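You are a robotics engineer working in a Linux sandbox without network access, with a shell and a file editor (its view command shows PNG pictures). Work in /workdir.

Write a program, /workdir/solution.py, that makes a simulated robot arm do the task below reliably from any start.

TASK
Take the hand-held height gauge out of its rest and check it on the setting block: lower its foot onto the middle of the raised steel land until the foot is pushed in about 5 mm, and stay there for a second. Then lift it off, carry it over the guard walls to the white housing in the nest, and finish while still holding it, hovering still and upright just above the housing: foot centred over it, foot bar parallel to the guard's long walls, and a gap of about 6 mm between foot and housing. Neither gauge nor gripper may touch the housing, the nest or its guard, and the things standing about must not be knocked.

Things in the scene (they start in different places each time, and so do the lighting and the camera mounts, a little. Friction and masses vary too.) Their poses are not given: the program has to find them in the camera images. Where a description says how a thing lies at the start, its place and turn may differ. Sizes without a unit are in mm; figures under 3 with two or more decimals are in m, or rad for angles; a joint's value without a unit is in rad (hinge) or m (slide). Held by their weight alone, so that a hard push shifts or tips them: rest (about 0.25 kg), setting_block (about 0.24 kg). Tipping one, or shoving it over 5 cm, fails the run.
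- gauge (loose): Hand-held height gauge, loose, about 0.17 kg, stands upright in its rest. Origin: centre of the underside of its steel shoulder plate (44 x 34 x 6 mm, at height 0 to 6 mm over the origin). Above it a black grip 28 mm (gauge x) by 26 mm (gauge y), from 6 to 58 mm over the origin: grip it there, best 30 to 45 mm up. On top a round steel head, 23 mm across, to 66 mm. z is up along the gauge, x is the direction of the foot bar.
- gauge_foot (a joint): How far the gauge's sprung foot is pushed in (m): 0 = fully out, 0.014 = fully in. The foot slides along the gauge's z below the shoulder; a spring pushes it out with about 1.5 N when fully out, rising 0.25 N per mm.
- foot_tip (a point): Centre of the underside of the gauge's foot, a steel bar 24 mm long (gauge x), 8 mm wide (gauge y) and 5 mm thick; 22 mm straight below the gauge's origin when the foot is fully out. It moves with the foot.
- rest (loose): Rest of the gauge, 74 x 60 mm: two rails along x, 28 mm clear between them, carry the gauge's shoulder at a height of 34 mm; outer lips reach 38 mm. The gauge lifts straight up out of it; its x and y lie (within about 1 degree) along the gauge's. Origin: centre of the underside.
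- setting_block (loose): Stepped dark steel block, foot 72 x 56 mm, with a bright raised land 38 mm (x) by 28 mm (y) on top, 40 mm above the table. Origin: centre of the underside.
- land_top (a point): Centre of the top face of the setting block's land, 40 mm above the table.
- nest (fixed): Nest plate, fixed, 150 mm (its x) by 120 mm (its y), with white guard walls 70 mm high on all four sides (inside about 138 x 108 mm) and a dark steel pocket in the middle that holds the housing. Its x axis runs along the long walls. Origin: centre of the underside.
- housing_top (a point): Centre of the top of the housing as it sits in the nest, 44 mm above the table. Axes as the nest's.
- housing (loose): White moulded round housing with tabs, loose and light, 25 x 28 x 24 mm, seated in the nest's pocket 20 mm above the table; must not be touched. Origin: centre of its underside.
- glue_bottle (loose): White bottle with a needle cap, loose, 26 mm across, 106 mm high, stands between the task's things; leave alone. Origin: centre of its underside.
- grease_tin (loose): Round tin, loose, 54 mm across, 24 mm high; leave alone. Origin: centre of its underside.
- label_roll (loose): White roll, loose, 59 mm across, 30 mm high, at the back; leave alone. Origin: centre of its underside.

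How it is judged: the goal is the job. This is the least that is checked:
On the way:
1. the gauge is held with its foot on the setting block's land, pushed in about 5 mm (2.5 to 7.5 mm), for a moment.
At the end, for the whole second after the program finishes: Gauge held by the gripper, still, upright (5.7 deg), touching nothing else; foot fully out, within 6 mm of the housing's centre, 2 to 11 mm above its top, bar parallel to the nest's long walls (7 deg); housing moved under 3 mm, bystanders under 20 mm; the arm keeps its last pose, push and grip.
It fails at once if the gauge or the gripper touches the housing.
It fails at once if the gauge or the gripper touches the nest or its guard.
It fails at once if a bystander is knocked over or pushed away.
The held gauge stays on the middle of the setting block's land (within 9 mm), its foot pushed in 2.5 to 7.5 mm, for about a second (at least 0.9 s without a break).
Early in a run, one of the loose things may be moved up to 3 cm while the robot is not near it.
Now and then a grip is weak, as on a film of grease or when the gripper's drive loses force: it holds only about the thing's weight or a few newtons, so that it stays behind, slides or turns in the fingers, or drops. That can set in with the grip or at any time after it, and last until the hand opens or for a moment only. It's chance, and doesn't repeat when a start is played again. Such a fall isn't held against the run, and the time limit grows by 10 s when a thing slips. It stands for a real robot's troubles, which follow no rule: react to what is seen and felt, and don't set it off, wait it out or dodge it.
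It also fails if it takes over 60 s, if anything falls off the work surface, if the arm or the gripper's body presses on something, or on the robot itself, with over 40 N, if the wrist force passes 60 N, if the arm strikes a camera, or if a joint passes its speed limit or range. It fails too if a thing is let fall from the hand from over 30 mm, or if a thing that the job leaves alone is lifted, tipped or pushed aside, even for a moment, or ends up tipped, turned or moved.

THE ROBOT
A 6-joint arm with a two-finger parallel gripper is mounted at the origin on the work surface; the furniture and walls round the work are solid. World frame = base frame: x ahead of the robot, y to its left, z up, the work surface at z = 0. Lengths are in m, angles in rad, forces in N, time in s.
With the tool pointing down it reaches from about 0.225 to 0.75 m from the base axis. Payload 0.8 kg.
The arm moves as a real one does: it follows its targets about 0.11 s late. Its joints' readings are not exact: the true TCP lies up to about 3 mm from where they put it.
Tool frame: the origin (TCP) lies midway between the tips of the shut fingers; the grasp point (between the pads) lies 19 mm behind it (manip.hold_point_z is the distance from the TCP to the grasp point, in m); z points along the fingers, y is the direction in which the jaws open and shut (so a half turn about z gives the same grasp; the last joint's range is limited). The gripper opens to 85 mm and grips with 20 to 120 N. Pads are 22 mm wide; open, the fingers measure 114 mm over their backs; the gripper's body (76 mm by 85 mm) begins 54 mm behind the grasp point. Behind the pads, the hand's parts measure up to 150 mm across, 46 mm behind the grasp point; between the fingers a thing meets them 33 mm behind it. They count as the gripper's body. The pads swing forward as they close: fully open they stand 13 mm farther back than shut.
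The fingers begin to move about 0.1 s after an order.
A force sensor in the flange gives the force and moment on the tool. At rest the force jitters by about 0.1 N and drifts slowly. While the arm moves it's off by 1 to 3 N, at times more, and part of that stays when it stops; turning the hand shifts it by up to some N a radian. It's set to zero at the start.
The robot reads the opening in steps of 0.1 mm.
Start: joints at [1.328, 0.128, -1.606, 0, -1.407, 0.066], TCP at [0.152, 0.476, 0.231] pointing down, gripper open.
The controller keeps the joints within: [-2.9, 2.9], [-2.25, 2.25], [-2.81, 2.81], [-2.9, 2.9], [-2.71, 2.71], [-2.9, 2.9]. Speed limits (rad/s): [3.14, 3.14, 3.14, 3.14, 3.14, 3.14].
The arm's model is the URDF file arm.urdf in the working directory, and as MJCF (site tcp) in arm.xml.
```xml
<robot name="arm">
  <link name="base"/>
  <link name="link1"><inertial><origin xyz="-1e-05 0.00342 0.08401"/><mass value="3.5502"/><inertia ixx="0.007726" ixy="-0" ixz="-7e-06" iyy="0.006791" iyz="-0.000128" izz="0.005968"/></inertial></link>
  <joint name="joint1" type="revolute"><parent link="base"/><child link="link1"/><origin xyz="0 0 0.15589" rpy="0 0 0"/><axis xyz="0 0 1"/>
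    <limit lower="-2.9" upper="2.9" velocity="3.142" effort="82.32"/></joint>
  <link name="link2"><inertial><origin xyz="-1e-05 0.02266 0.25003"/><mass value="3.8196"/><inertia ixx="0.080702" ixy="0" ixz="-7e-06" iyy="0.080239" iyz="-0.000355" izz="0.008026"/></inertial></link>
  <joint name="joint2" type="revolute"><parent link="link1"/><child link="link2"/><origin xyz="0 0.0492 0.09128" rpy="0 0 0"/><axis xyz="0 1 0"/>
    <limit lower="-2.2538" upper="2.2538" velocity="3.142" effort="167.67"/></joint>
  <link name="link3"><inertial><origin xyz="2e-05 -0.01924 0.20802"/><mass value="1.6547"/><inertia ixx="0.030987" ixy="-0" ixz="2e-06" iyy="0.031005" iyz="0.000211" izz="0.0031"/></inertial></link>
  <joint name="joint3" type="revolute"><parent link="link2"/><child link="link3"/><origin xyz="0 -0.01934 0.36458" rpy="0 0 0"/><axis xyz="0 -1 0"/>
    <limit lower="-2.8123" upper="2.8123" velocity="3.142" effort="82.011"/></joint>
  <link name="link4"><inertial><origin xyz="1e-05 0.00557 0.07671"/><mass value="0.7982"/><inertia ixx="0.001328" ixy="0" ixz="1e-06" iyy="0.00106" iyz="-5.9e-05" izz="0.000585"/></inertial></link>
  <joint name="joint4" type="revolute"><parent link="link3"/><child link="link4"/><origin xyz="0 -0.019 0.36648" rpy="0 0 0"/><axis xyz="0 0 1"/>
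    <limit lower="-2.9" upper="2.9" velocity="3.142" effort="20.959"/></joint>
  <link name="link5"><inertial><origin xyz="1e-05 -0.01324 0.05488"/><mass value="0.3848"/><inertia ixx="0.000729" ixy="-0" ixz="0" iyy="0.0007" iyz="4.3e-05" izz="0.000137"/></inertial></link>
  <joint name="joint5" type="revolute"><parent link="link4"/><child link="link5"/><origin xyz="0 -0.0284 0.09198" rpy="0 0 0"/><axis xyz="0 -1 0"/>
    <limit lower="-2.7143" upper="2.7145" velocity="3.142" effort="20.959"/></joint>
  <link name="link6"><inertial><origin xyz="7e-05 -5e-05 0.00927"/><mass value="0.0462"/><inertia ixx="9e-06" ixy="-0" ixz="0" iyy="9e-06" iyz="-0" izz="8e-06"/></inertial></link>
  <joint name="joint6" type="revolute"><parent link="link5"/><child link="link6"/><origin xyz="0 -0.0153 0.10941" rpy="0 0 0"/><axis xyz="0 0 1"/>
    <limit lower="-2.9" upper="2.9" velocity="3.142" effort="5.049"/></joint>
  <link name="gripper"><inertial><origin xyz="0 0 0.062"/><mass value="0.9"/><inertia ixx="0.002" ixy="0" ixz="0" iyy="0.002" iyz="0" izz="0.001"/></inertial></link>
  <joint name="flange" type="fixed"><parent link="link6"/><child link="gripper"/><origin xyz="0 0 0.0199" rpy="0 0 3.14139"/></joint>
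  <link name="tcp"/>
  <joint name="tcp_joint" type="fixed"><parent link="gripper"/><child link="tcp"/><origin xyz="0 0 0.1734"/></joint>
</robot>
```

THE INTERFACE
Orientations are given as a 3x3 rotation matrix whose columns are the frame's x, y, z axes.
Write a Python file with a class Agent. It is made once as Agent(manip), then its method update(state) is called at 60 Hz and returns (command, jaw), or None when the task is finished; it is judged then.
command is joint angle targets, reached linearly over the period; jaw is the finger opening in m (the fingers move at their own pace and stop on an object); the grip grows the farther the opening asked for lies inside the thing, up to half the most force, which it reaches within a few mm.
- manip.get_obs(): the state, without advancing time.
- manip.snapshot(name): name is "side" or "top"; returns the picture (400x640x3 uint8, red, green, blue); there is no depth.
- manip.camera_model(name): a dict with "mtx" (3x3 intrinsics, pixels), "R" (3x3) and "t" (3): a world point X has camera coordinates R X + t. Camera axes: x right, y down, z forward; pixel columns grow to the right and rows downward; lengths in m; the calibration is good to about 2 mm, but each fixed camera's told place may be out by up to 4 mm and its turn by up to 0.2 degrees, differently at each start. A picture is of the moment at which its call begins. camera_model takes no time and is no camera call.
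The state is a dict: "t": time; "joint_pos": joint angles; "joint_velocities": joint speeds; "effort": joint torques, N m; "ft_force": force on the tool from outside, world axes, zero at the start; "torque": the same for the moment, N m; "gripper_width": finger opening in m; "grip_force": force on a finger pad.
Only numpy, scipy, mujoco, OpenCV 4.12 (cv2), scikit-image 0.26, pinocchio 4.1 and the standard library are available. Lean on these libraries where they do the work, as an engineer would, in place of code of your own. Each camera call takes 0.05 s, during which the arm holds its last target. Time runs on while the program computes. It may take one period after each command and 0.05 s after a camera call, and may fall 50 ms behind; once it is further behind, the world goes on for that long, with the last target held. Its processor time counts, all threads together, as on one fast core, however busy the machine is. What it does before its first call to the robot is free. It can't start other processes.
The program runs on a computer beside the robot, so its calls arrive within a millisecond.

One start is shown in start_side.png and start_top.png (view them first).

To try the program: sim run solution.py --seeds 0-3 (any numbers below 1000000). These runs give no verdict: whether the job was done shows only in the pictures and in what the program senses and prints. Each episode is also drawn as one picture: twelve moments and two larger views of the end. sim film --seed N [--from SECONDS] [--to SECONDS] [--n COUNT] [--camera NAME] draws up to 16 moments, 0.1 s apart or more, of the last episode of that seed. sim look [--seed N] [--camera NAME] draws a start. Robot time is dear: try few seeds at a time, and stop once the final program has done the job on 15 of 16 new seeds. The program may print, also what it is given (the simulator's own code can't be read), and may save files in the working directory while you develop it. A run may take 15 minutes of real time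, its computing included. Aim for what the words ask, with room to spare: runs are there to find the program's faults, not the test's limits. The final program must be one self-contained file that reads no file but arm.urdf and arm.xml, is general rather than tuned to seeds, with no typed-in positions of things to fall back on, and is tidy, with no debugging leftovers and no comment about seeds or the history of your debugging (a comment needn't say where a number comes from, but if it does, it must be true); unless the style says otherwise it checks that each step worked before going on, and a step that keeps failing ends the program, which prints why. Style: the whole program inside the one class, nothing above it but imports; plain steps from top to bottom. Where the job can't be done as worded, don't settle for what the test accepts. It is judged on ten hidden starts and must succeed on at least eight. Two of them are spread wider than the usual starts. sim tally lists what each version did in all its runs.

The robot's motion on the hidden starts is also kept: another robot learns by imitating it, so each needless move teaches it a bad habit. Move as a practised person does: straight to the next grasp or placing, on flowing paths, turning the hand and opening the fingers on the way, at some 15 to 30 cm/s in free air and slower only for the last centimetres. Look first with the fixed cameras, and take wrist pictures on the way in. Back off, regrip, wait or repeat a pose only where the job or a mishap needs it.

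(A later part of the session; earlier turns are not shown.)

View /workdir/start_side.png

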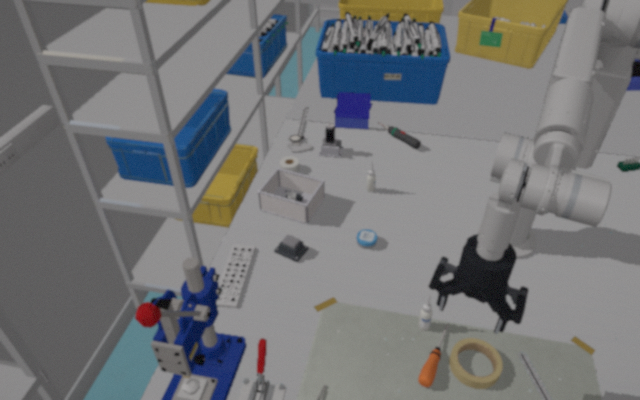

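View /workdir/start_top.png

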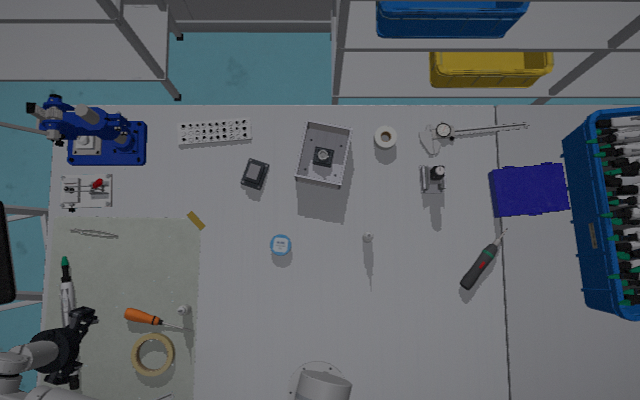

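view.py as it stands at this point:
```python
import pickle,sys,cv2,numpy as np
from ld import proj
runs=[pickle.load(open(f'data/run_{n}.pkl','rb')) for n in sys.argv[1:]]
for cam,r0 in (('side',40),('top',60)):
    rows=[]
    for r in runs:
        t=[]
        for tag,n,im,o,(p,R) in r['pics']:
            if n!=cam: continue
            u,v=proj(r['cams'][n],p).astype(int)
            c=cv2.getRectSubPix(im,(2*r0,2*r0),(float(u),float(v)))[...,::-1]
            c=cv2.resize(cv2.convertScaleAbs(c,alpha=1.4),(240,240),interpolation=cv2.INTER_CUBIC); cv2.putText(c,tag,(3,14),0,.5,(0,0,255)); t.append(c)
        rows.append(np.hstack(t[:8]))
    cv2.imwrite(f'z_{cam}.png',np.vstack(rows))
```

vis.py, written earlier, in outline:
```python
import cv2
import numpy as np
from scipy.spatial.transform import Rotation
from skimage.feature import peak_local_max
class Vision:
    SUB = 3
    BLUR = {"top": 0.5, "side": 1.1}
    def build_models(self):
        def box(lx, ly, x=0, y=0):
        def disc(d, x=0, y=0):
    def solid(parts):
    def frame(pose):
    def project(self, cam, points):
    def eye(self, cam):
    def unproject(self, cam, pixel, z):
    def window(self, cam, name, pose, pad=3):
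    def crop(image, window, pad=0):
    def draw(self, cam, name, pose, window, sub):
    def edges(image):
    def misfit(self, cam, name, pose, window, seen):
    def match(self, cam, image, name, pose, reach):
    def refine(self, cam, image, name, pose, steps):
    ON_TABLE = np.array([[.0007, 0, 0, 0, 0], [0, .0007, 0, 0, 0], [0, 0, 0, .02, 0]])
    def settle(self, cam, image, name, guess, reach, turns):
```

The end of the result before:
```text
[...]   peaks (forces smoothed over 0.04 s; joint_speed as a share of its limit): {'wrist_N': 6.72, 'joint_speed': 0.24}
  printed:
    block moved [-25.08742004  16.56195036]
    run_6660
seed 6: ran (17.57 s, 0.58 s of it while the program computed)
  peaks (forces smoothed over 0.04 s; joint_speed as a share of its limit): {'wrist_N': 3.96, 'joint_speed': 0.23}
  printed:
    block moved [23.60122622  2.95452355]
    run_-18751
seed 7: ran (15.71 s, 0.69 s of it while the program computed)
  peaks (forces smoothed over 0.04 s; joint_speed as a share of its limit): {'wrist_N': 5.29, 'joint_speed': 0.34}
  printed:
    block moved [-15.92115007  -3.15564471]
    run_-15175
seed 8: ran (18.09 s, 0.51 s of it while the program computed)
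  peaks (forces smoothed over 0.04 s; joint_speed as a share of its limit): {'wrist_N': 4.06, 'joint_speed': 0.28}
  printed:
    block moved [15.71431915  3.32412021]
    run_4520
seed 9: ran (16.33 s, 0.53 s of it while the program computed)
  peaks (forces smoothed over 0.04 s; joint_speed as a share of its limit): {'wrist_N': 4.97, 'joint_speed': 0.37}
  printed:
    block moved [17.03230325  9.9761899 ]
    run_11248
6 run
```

```bash
cd /workdir; python3 view.py 5985 6660 -18751 -15175 4520 11248; python3 - <<'E'
import pickle,numpy as np
for n in '5985 6660 -18751 -15175 4520 11248'.split():
    r=pickle.load(open(f'/workdir/data/run_{n}.pkl','rb')); L=r['log'][r['ev']['lift']:]; A=lambda k:np.array([l[k] for l in L])
    print(n,A('gripper_width').min(),A('gripper_width').max(),A('grip_force').min(),A('grip_force').max())
E
```

View /workdir/z_side.png

```text
5985 0.027324 0.027456 58.70521903038025 59.21015739440918
6660 0.027324 0.027456 58.45024287700653 59.290863275527954
-18751 0.027324 0.027456 58.6448210477829 59.26336884498596
-15175 0.027324 0.027456 58.442795276641846 59.23655569553375
4520 0.020064000000000002 0.027984000000000002 0.0 5.344866067171097
11248 0.027324 0.027456 58.54850649833679 59.18627321720123
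```

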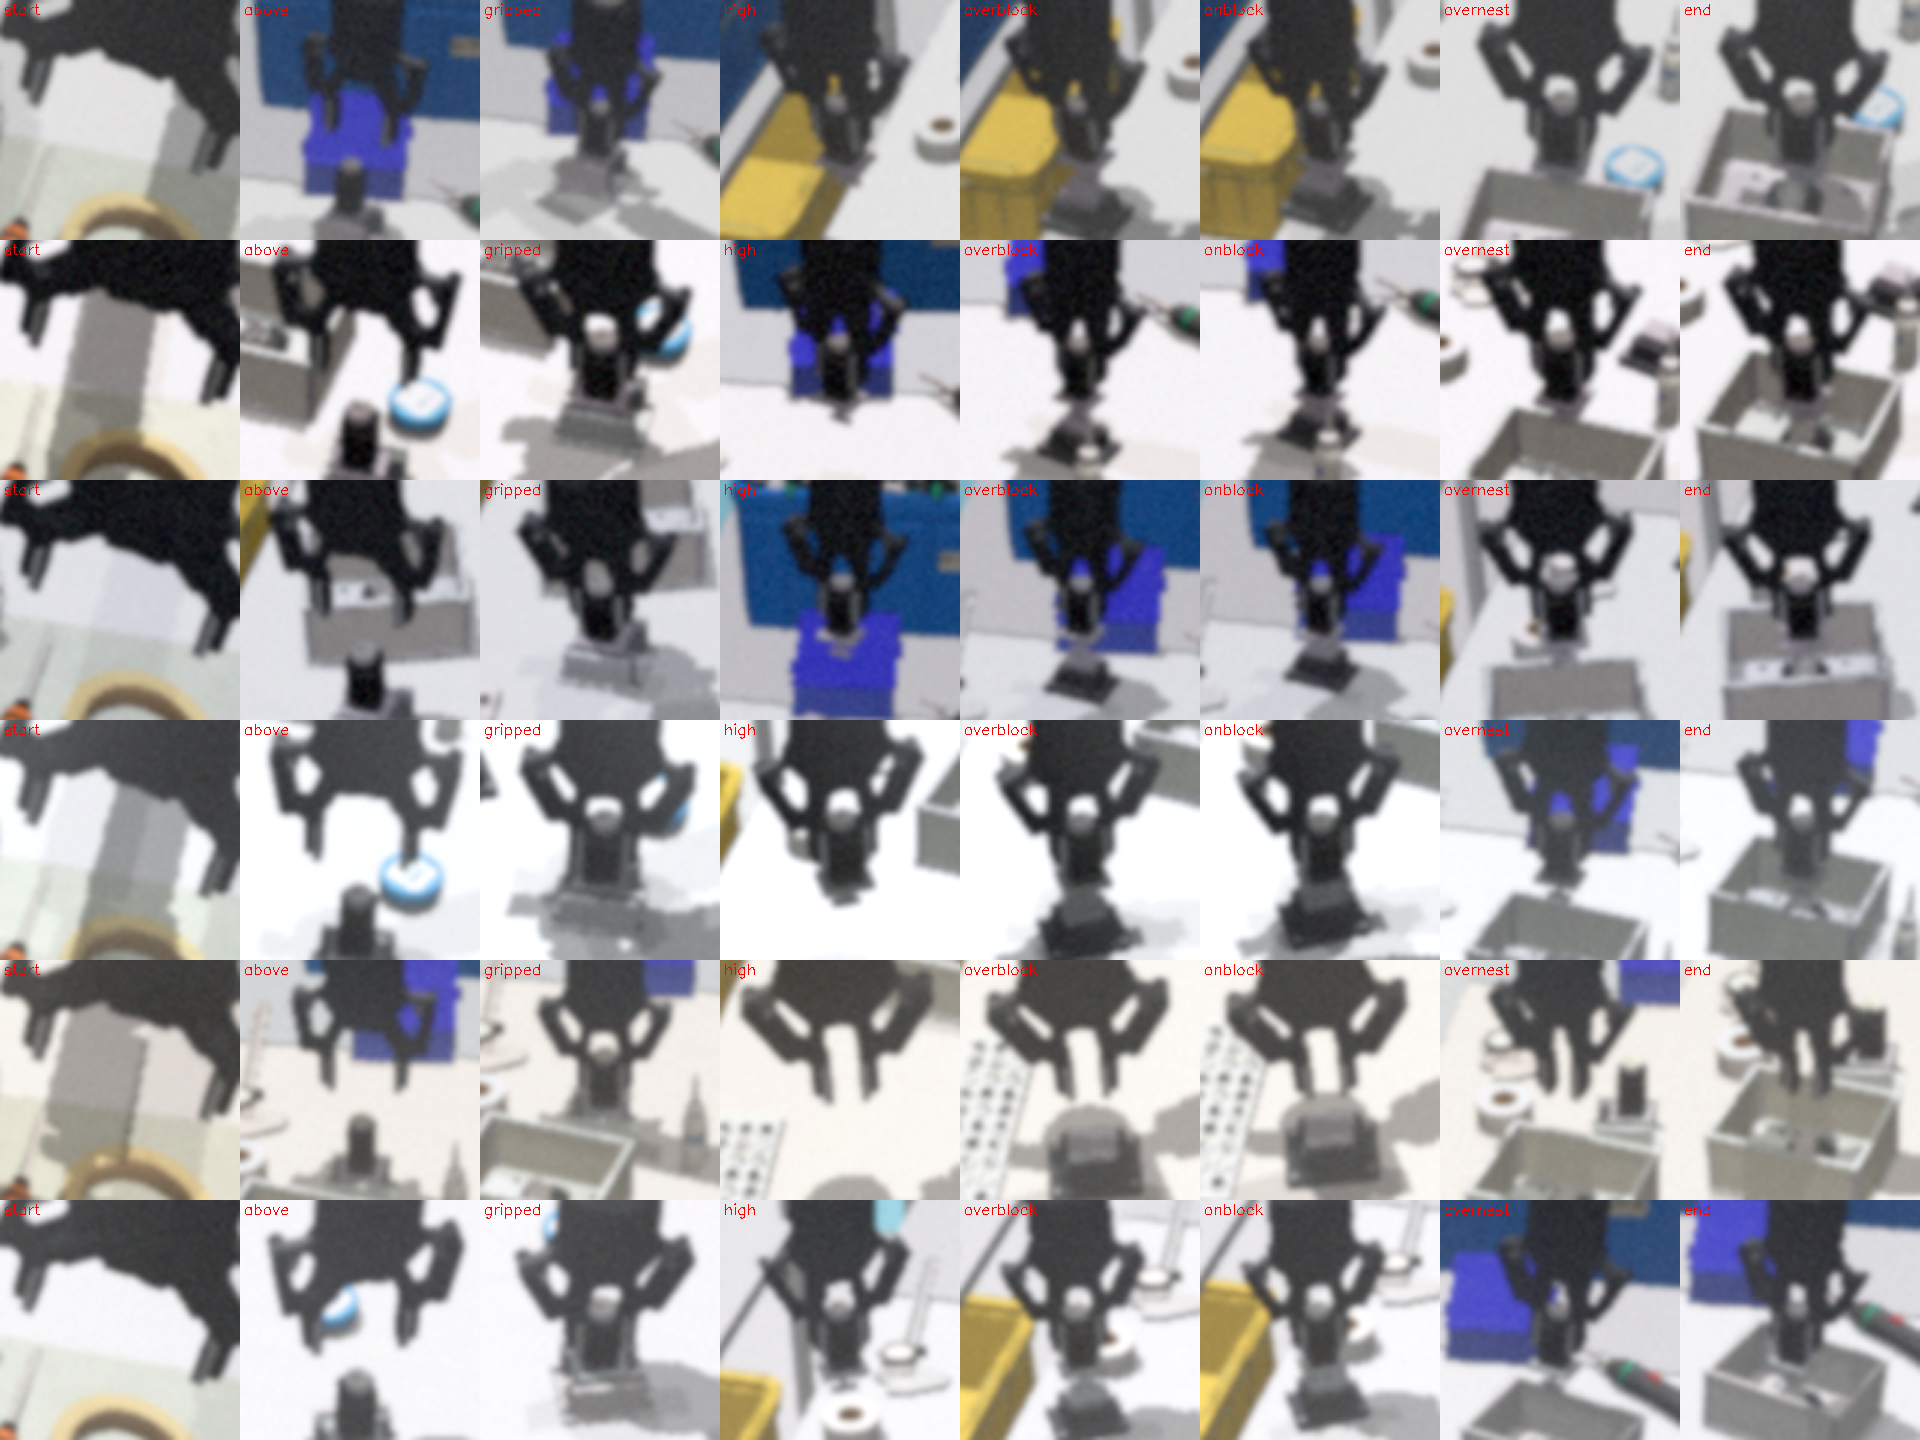

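```bash
cd /workdir; python3 - <<'E'
import pickle,numpy as np
np.set_printoptions(suppress=True,linewidth=200,precision=2)
r=pickle.load(open(f'/workdir/data/run_4520.pkl','rb')); L=r['log'][r['ev']['close']+25:r['ev']['lift']+45]
for l in L[::2]: print(round(l['t'],2),round(l['gripper_width']*1e3,1),round(l['grip_force'],2),round(l['p'][2]*1e3,1),l['ft_force'])
E
cat > held2.py <<'E'
import cv2,numpy as np,pickle,sys
from vis import Vision
from scipy.optimize import least_squares
cv2.setNumThreads(1)
HD=dict(ry=20,rw=10,tip=-19,py=25,pw=7,fz=17,fy=44,fw=12,fz2=34,ky=66,kz=64,kz2=78,kw=8,ky2=56,oy=33,iw=16,iy=27,iz=26,iy2=22,by=36,bz=62,bz2=72,bw=18,r0=22,z0=78,r1=38,z1=100,z2=150,wr=22,dz=72,dz2=84,gy=24,gx=26)
def ring(r,z):
    a=np.arange(12)*np.pi/6; return np.c_[r*np.cos(a),r*np.sin(a),z+0*a]
def slab(o,w,s=1): return np.array([(x,s*y,z) for y,z in o for x in(-w,w)],float)
def rect(y0,y1,z0,z1): return [(y0,z0),(y1,z0),(y1,z1),(y0,z1)]
def pieces(d):
    P=[(slab(rect(-12,12,-62,-57),4),0,3,1),(slab(rect(-4,4,-57,-40),4),0,3,1),(slab(rect(-22,22,-40,-34),17),0,3,1),(slab(rect(-22,22,-34,-34),17),0,4,1),
       (slab(rect(-d['gx']/2,d['gx']/2,-34,18),d['gy']/2),1,1,1),(np.vstack([ring(11.5,18),ring(11.5,26)]),1,5,1)]
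    for s in(1,-1):
        P+=[(slab(rect(14,d['ry'],d['tip'],d['fz']),d['rw'],s),1,2,0),(slab(rect(d['ry'],d['py'],d['tip'],d['fz']),d['pw'],s),1,1,0),(slab(rect(14,d['fy'],d['fz'],d['fz2']),d['fw'],s),1,1,0),
          (slab([(d['oy'],d['fz']),(d['fy'],d['fz']),(d['ky'],d['kz']),(d['ky'],d['kz2']),(d['ky2'],d['kz2'])],d['kw'],s),1,1,0),
          (slab(rect(30,d['ky2'],d['dz'],d['dz2']),d['kw'],s),1,1,0),
          (slab([(14,d['iz']),(d['iy'],d['iz']),(d['iy2'],85),(6,85)],d['iw'],s),1,1,0)]
    P+=[(slab([(-14,d['bz']),(14,d['bz']),(d['by'],d['bz2']),(d['by'],100),(-d['by'],100),(-d['by'],d['bz2'])],d['bw']),2,1,0),
        (np.vstack([ring(d['r0'],d['z0']),ring(d['r1'],d['z1']),ring(d['r1'],d['z2'])]),2,1,0),(np.vstack([ring(d['wr'],d['z2']),ring(d['wr'],260)]),2,6,0)]
    return [(p/1000,l,lab,g,(p.min(0)+p.max(0))/2000) for p,l,lab,g in P]
class H(Vision):
    def hmis(s,pose,par,win,seen,bg,ret=False):
        hp=pose+[par[0],par[1],0,0,0]; R=s.frame(hp); sub=3; n=7; w,h=win[2:]; eye=(s.eye('side')-hp[:3])@R
        lab=np.zeros((h*sub,w*sub),np.uint8)
        for p,l,k,g,c in sorted(s.P,key=lambda q:(q[1],-round(np.hypot(*(q[4]-eye)[:2]),5))):
            uv=s.project('side',(p+g*np.array([par[3],0,par[2]]))@R.T+hp[:3]); cv2.fillConvexPoly(lab,cv2.convexHull(np.rint(((uv-win[:2]+.5)*sub-.5)*16).astype(np.int32)),k,cv2.LINE_8,4)
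        pixel = np.add.outer(np.arange(h * sub) // sub * w, np.arange(w * sub) // sub)
        cover=np.float32(np.bincount((pixel*n+lab).ravel(),minlength=h*w*n)).reshape(h,w,n)/9
        cover=cv2.GaussianBlur(cover,(0,0),1.1); cover=np.dstack([cover,cover[...,0]*bg/100])
        A=s.edges(cover).reshape(-1,n+1); c=np.float32(np.linalg.solve(A.T@A+.01*np.eye(n+1),A.T@seen))
        if ret: return cover@c
        return seen-A@c
    def prep(s,im,bg,pose):
        X=np.array([[x,0,z] for x in(-.075,.075) for z in (-.085,.15)])+pose[:3]; uv=s.project('side',X); lo=uv.min(0).astype(int); win=(*lo,*(uv.max(0).astype(int)-lo))
        return win,s.edges(s.crop(np.float32(im).max(2),win)).ravel(),s.crop(np.float32(bg).max(2),win)
    def hfit(s,pose,par,win,seen,bg,free=(0,1,2),its=10):
        steps=np.diag([.0007,.001,.001,.001])[list(free)]
        for _ in range(its):
            e=s.hmis(pose,par,win,seen,bg); J=np.array([s.hmis(pose,par+d,win,seen,bg)-s.hmis(pose,par-d,win,seen,bg) for d in steps])/2
            W=J/(1+(e/5)**2); m=np.clip(-1.3*np.linalg.solve(W@J.T+1e-3*np.eye(len(steps)),W@e),-3,3); par=par+m@steps
            if abs(m).max()<.1: break
        return par
if __name__=='__main__':
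    obs=[]; d=dict(HD); np.set_printoptions(suppress=True,linewidth=200,precision=1); K=[k for k in d if k not in('tip','z2')]; ST={}
    for n in '5985 6660 -18751 -15175 11248'.split():
        r=pickle.load(open(f'data/run_{n}.pkl','rb')); V=H(); V.build_models(); V.cams=r['cams']; V.P=pieces(d); bg=r['pics'][0][2]
        ST[n]={k:(V.settle('side',np.float32(bg).mean(2),k,p,6,[0])[0]-p)[:2]*1e3 for k,p in r['ev']['f'].items()}
        for tag,c,im,o,(p,R) in r['pics']:
            if c=='side' and tag in('gripped','high','overblock','onblock','overnest','end'):
                pose=np.r_[p,np.arctan2(R[1,0],R[0,0]),0]; W=V.prep(im,bg,pose)
                par=min((np.array([a,b,0,0]) for a in np.arange(-3,4)*.003 for b in np.arange(-4,5)*.005),key=lambda q:np.abs(V.hmis(pose,q,*W)).sum())
                obs.append([n,tag,V,pose,V.hfit(pose,par,*W,free=(0,1)),W,im])
    for it in range(8):
        P0=pieces(d); PP=[(pieces({**d,k:d[k]+1}),pieces({**d,k:d[k]-1})) for k in K]; Hs=np.eye(len(K))*300; g=np.array([d[k]-HD[k] for k in K])*300.; cost=0
        for o in obs:
            n,tag,V,pose,par,W,im=o; V.P=P0; par=o[4]=V.hfit(pose,par,*W,its=4,free=(0,1,2) if it>2 else (0,1)); e=V.hmis(pose,par,*W); cost+=np.log1p((e/5)**2).sum()
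            B=np.array([V.hmis(pose,par+s,*W)-V.hmis(pose,par-s,*W) for s in np.eye(4)[:2]*.001])/2; J=[]
            for a,b in PP:
                V.P=a; ea=V.hmis(pose,par,*W); V.P=b; J.append((ea-V.hmis(pose,par,*W))/2)
            J=np.array(J); w=1/(1+(e/5)**2); J=J-(J*w)@B.T@np.linalg.solve((B*w)@B.T,B); Hs+=(J*w)@J.T; g+=(J*w)@e
        for k,m in zip(K,np.clip(-1.3*np.linalg.solve(Hs,g),-3,3)): d[k]=round(float(d[k]+m),1)
        print(cost)
    print(d); T=[]
    for n,tag,V,pose,par,W,im in obs:
        V.P=pieces(d); par=V.hfit(pose,par,*W)
        print(n,tag,par[:3]*1e3,'side-top',ST[n]['gauge' if tag=='gripped' else 'nest' if tag in('end','overnest') else 'block'],'y',round(pose[1],2))
        T.append(np.vstack([cv2.resize(a,(180,220),interpolation=cv2.INTER_CUBIC) for a in (V.crop(np.float32(im).max(2),W[0]),V.hmis(pose,par,*W,ret=1))]))
    cv2.imwrite('m0.png',np.clip(np.vstack([np.hstack(T[i*10:i*10+10]) for i in range(3)])*1.5,0,255).astype(np.uint8))
E
time OMP_NUM_THREADS=1 OPENBLAS_NUM_THREADS=1 python3 held2.py
```

View /workdir/m0.png

```text
5.81 39.5 0.0 74.1 [ 1.93 -0.23  0.81]
5.84 37.5 0.0 74.1 [ 1.92 -0.14  0.47]
5.88 35.5 0.0 74.1 [ 1.49 -0.15  0.58]
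5.91 33.4 0.0 74.1 [ 2.07 -0.17  0.99]
5.94 31.4 0.0 74.1 [ 1.73 -0.31  0.96]
5.97 29.4 0.0 74.1 [ 2.3  -0.36  0.67]
6.01 27.7 26.16 74.1 [1.1  0.07 4.2 ]
6.04 27.5 58.62 74.2 [1.06 0.29 5.32]
6.08 27.5 58.61 74.2 [1.49 0.38 4.49]
6.11 27.5 58.61 74.2 [1.27 0.02 4.94]
6.14 27.5 58.61 74.2 [1.26 0.31 4.73]
6.17 27.5 58.61 74.2 [1.42 0.25 4.6 ]
6.21 27.5 58.69 74.2 [ 1.43 -0.18  4.52]
6.24 27.5 58.69 74.2 [ 1.38 -0.15  4.09]
6.28 27.9 18.52 74.1 [ 1.51 -0.72 -0.46]
6.31 28.0 7.52 74.1 [ 2.   -0.39  1.07]
6.34 28.0 5.9 74.1 [ 1.99 -0.21  1.22]
6.38 28.0 5.48 74.1 [ 1.74 -0.33  1.05]
6.41 28.0 5.37 74.1 [ 1.86 -0.32  1.37]
6.54 28.0 5.32 74.1 [ 2.01 -0.35  1.05]
6.58 28.0 5.32 74.1 [ 2.   -0.33  0.9 ]
6.61 28.0 5.32 74.1 [ 1.98 -0.51  1.18]
6.64 28.0 5.31 74.1 [ 1.93 -0.44  1.24]
6.67 28.0 5.24 74.1 [ 1.74 -0.11 -0.11]
6.71 28.0 5.21 74.5 [ 2.72 -0.51 -0.47]
6.74 28.0 5.06 75.4 [ 2.49  0.24 -0.87]
6.78 28.0 4.75 77.2 [ 1.83 -0.26 -0.97]
6.81 28.0 4.29 80.1 [ 0.51 -0.58 -2.14]
6.84 28.0 3.72 84.3 [ 0.64 -0.76 -2.58]
6.88 28.0 3.09 89.6 [ 0.49 -1.69 -1.08]
6.91 28.0 2.96 95.9 [ 0.59 -0.17 -0.96]
6.94 27.9 4.26 103.0 [0.27 0.39 0.21]
6.97 27.7 4.83 110.6 [ 1.07 -0.36 -0.82]
7.01 23.4 0.0 118.8 [ 2.15  1.28 -0.34]
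7.04 20.3 0.0 127.1 [ 1.68  1.62 -0.54]
7.08 20.1 0.0 135.6 [ 2.85  0.46 -1.79]
7.11 20.1 0.0 144.0 [2.1  0.26 0.07]
7.14 20.1 0.0 152.4 [2.01 0.83 0.45]
7.17 20.1 0.0 160.6 [ 1.59 -0.72  0.94]
7.21 20.1 0.0 168.3 [-0.28 -0.34  0.01]
7.24 20.1 0.0 175.5 [ 1.16 -1.79 -0.85]
111045.1
92642.88
83132.086
75438.85
73375.234
72326.22
71722.72
71405.39
{'ry': 20.4, 'rw': 9.3, 'tip': -19, 'py': 25.9, 'pw': 5.0, 'fz': 23.1, 'fy': 42.4, 'fw': 9.7, 'fz2': 28.2, 'ky': 63.4, 'kz': 67.7, 'kz2': 74.6, 'kw': 10.7, 'ky2': 52.4, 'oy': 33.8, 'iw': 12.3, 'iy': 24.4, 'iz': 28.1, 'iy2': 21.6, 'by': 34.4, 'bz': 55.5, 'bz2': 76.1, 'bw': 13.4, 'r0': 22.0, 'z0': 78.0, 'r1': 36.4, 'z1': 99.7, 'z2': 150, 'wr': 18.2, 'dz': 76.5, 'dz2': 78.1, 'gy': 22.7, 'gx': 26.3}
5985 gripped [ 0.   2.4 -1.9] side-top [6.7 3.4] y -0.37
5985 high [ 0.2 -0.5 -1.9] side-top [3.9 4.1] y 0.06
5985 overblock [ 0.2 -0.4 -3.2] side-top [3.9 4.1] y 0.05
5985 onblock [-0.3 -0.4 -1.7] side-top [3.9 4.1] y 0.05
5985 overnest [-0.2 -1.7 -3.3] side-top [3.7 6. ] y 0.17
5985 end [-0.5 -1.8 -2.8] side-top [3.7 6. ] y 0.17
6660 gripped [-1.4 -5.3 -4.3] side-top [-0.1  1.5] y 0.2
6660 high [ 0.  -5.4 -3.2] side-top [ 1.5 -2.6] y -0.21
6660 overblock [-0.6 -5.4 -5.2] side-top [ 1.5 -2.6] y -0.19
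6660 onblock [-0.7 -5.6 -5.2] side-top [ 1.5 -2.6] y -0.19
6660 overnest [-0.8 -4.7 -3.6] side-top [1.  2.7] y 0.04
6660 end [-0.7 -5.7 -3.8] side-top [1.  2.7] y 0.04
-18751 gripped [-0.3 -2.5 -3.2] side-top [-0.3  3.8] y 0.12
-18751 high [-1.3 -3.8 -3.2] side-top [-2.4  4.2] y -0.38
-18751 overblock [-1.1 -3.6 -2.4] side-top [-2.4  4.2] y -0.38
-18751 onblock [-0.8 -4.1 -2.8] side-top [-2.4  4.2] y -0.38
-18751 overnest [-0.  -3.5 -3.6] side-top [-1.5  4.6] y -0.03
-18751 end [-0.2 -3.  -3.9] side-top [-1.5  4.6] y -0.03
-15175 gripped [-1.1 -3.1 -7.1] side-top [-1.5  2.1] y 0.19
-15175 high [ 0.6 -3.4 -3.4] side-top [ 1.1 -0.7] y 0.09
-15175 overblock [ 0.2 -3.5 -4.4] side-top [ 1.1 -0.7] y 0.08
-15175 onblock [ 0.2 -3.6 -7.3] side-top [ 1.1 -0.7] y 0.08
-15175 overnest [ 0.5 -5.  -6.3] side-top [-1.1  0.6] y -0.18
-15175 end [ 0.1 -4.2 -5.8] side-top [-1.1  0.6] y -0.18
11248 gripped [ 0.3  4.5 -2.6] side-top [-3.4  7.9] y 0.22
11248 high [ 0.4 10.2 -4. ] side-top [-2.5 10.9] y -0.09
11248 overblock [-0.5 10.2 -3.2] side-top [-2.5 10.9] y -0.08
11248 onblock [-0.1  9.2 -6.5] side-top [-2.5 10.9] y -0.08
11248 overnest [ 2.1 10.8 -2.7] side-top [-2.9 13.1] y -0.25
11248 end [ 1.7 11.5 -1. ] side-top [-2.9 13.1] y -0.25

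real	0m44.063s
user	0m43.701s
sys	0m0.189s
```

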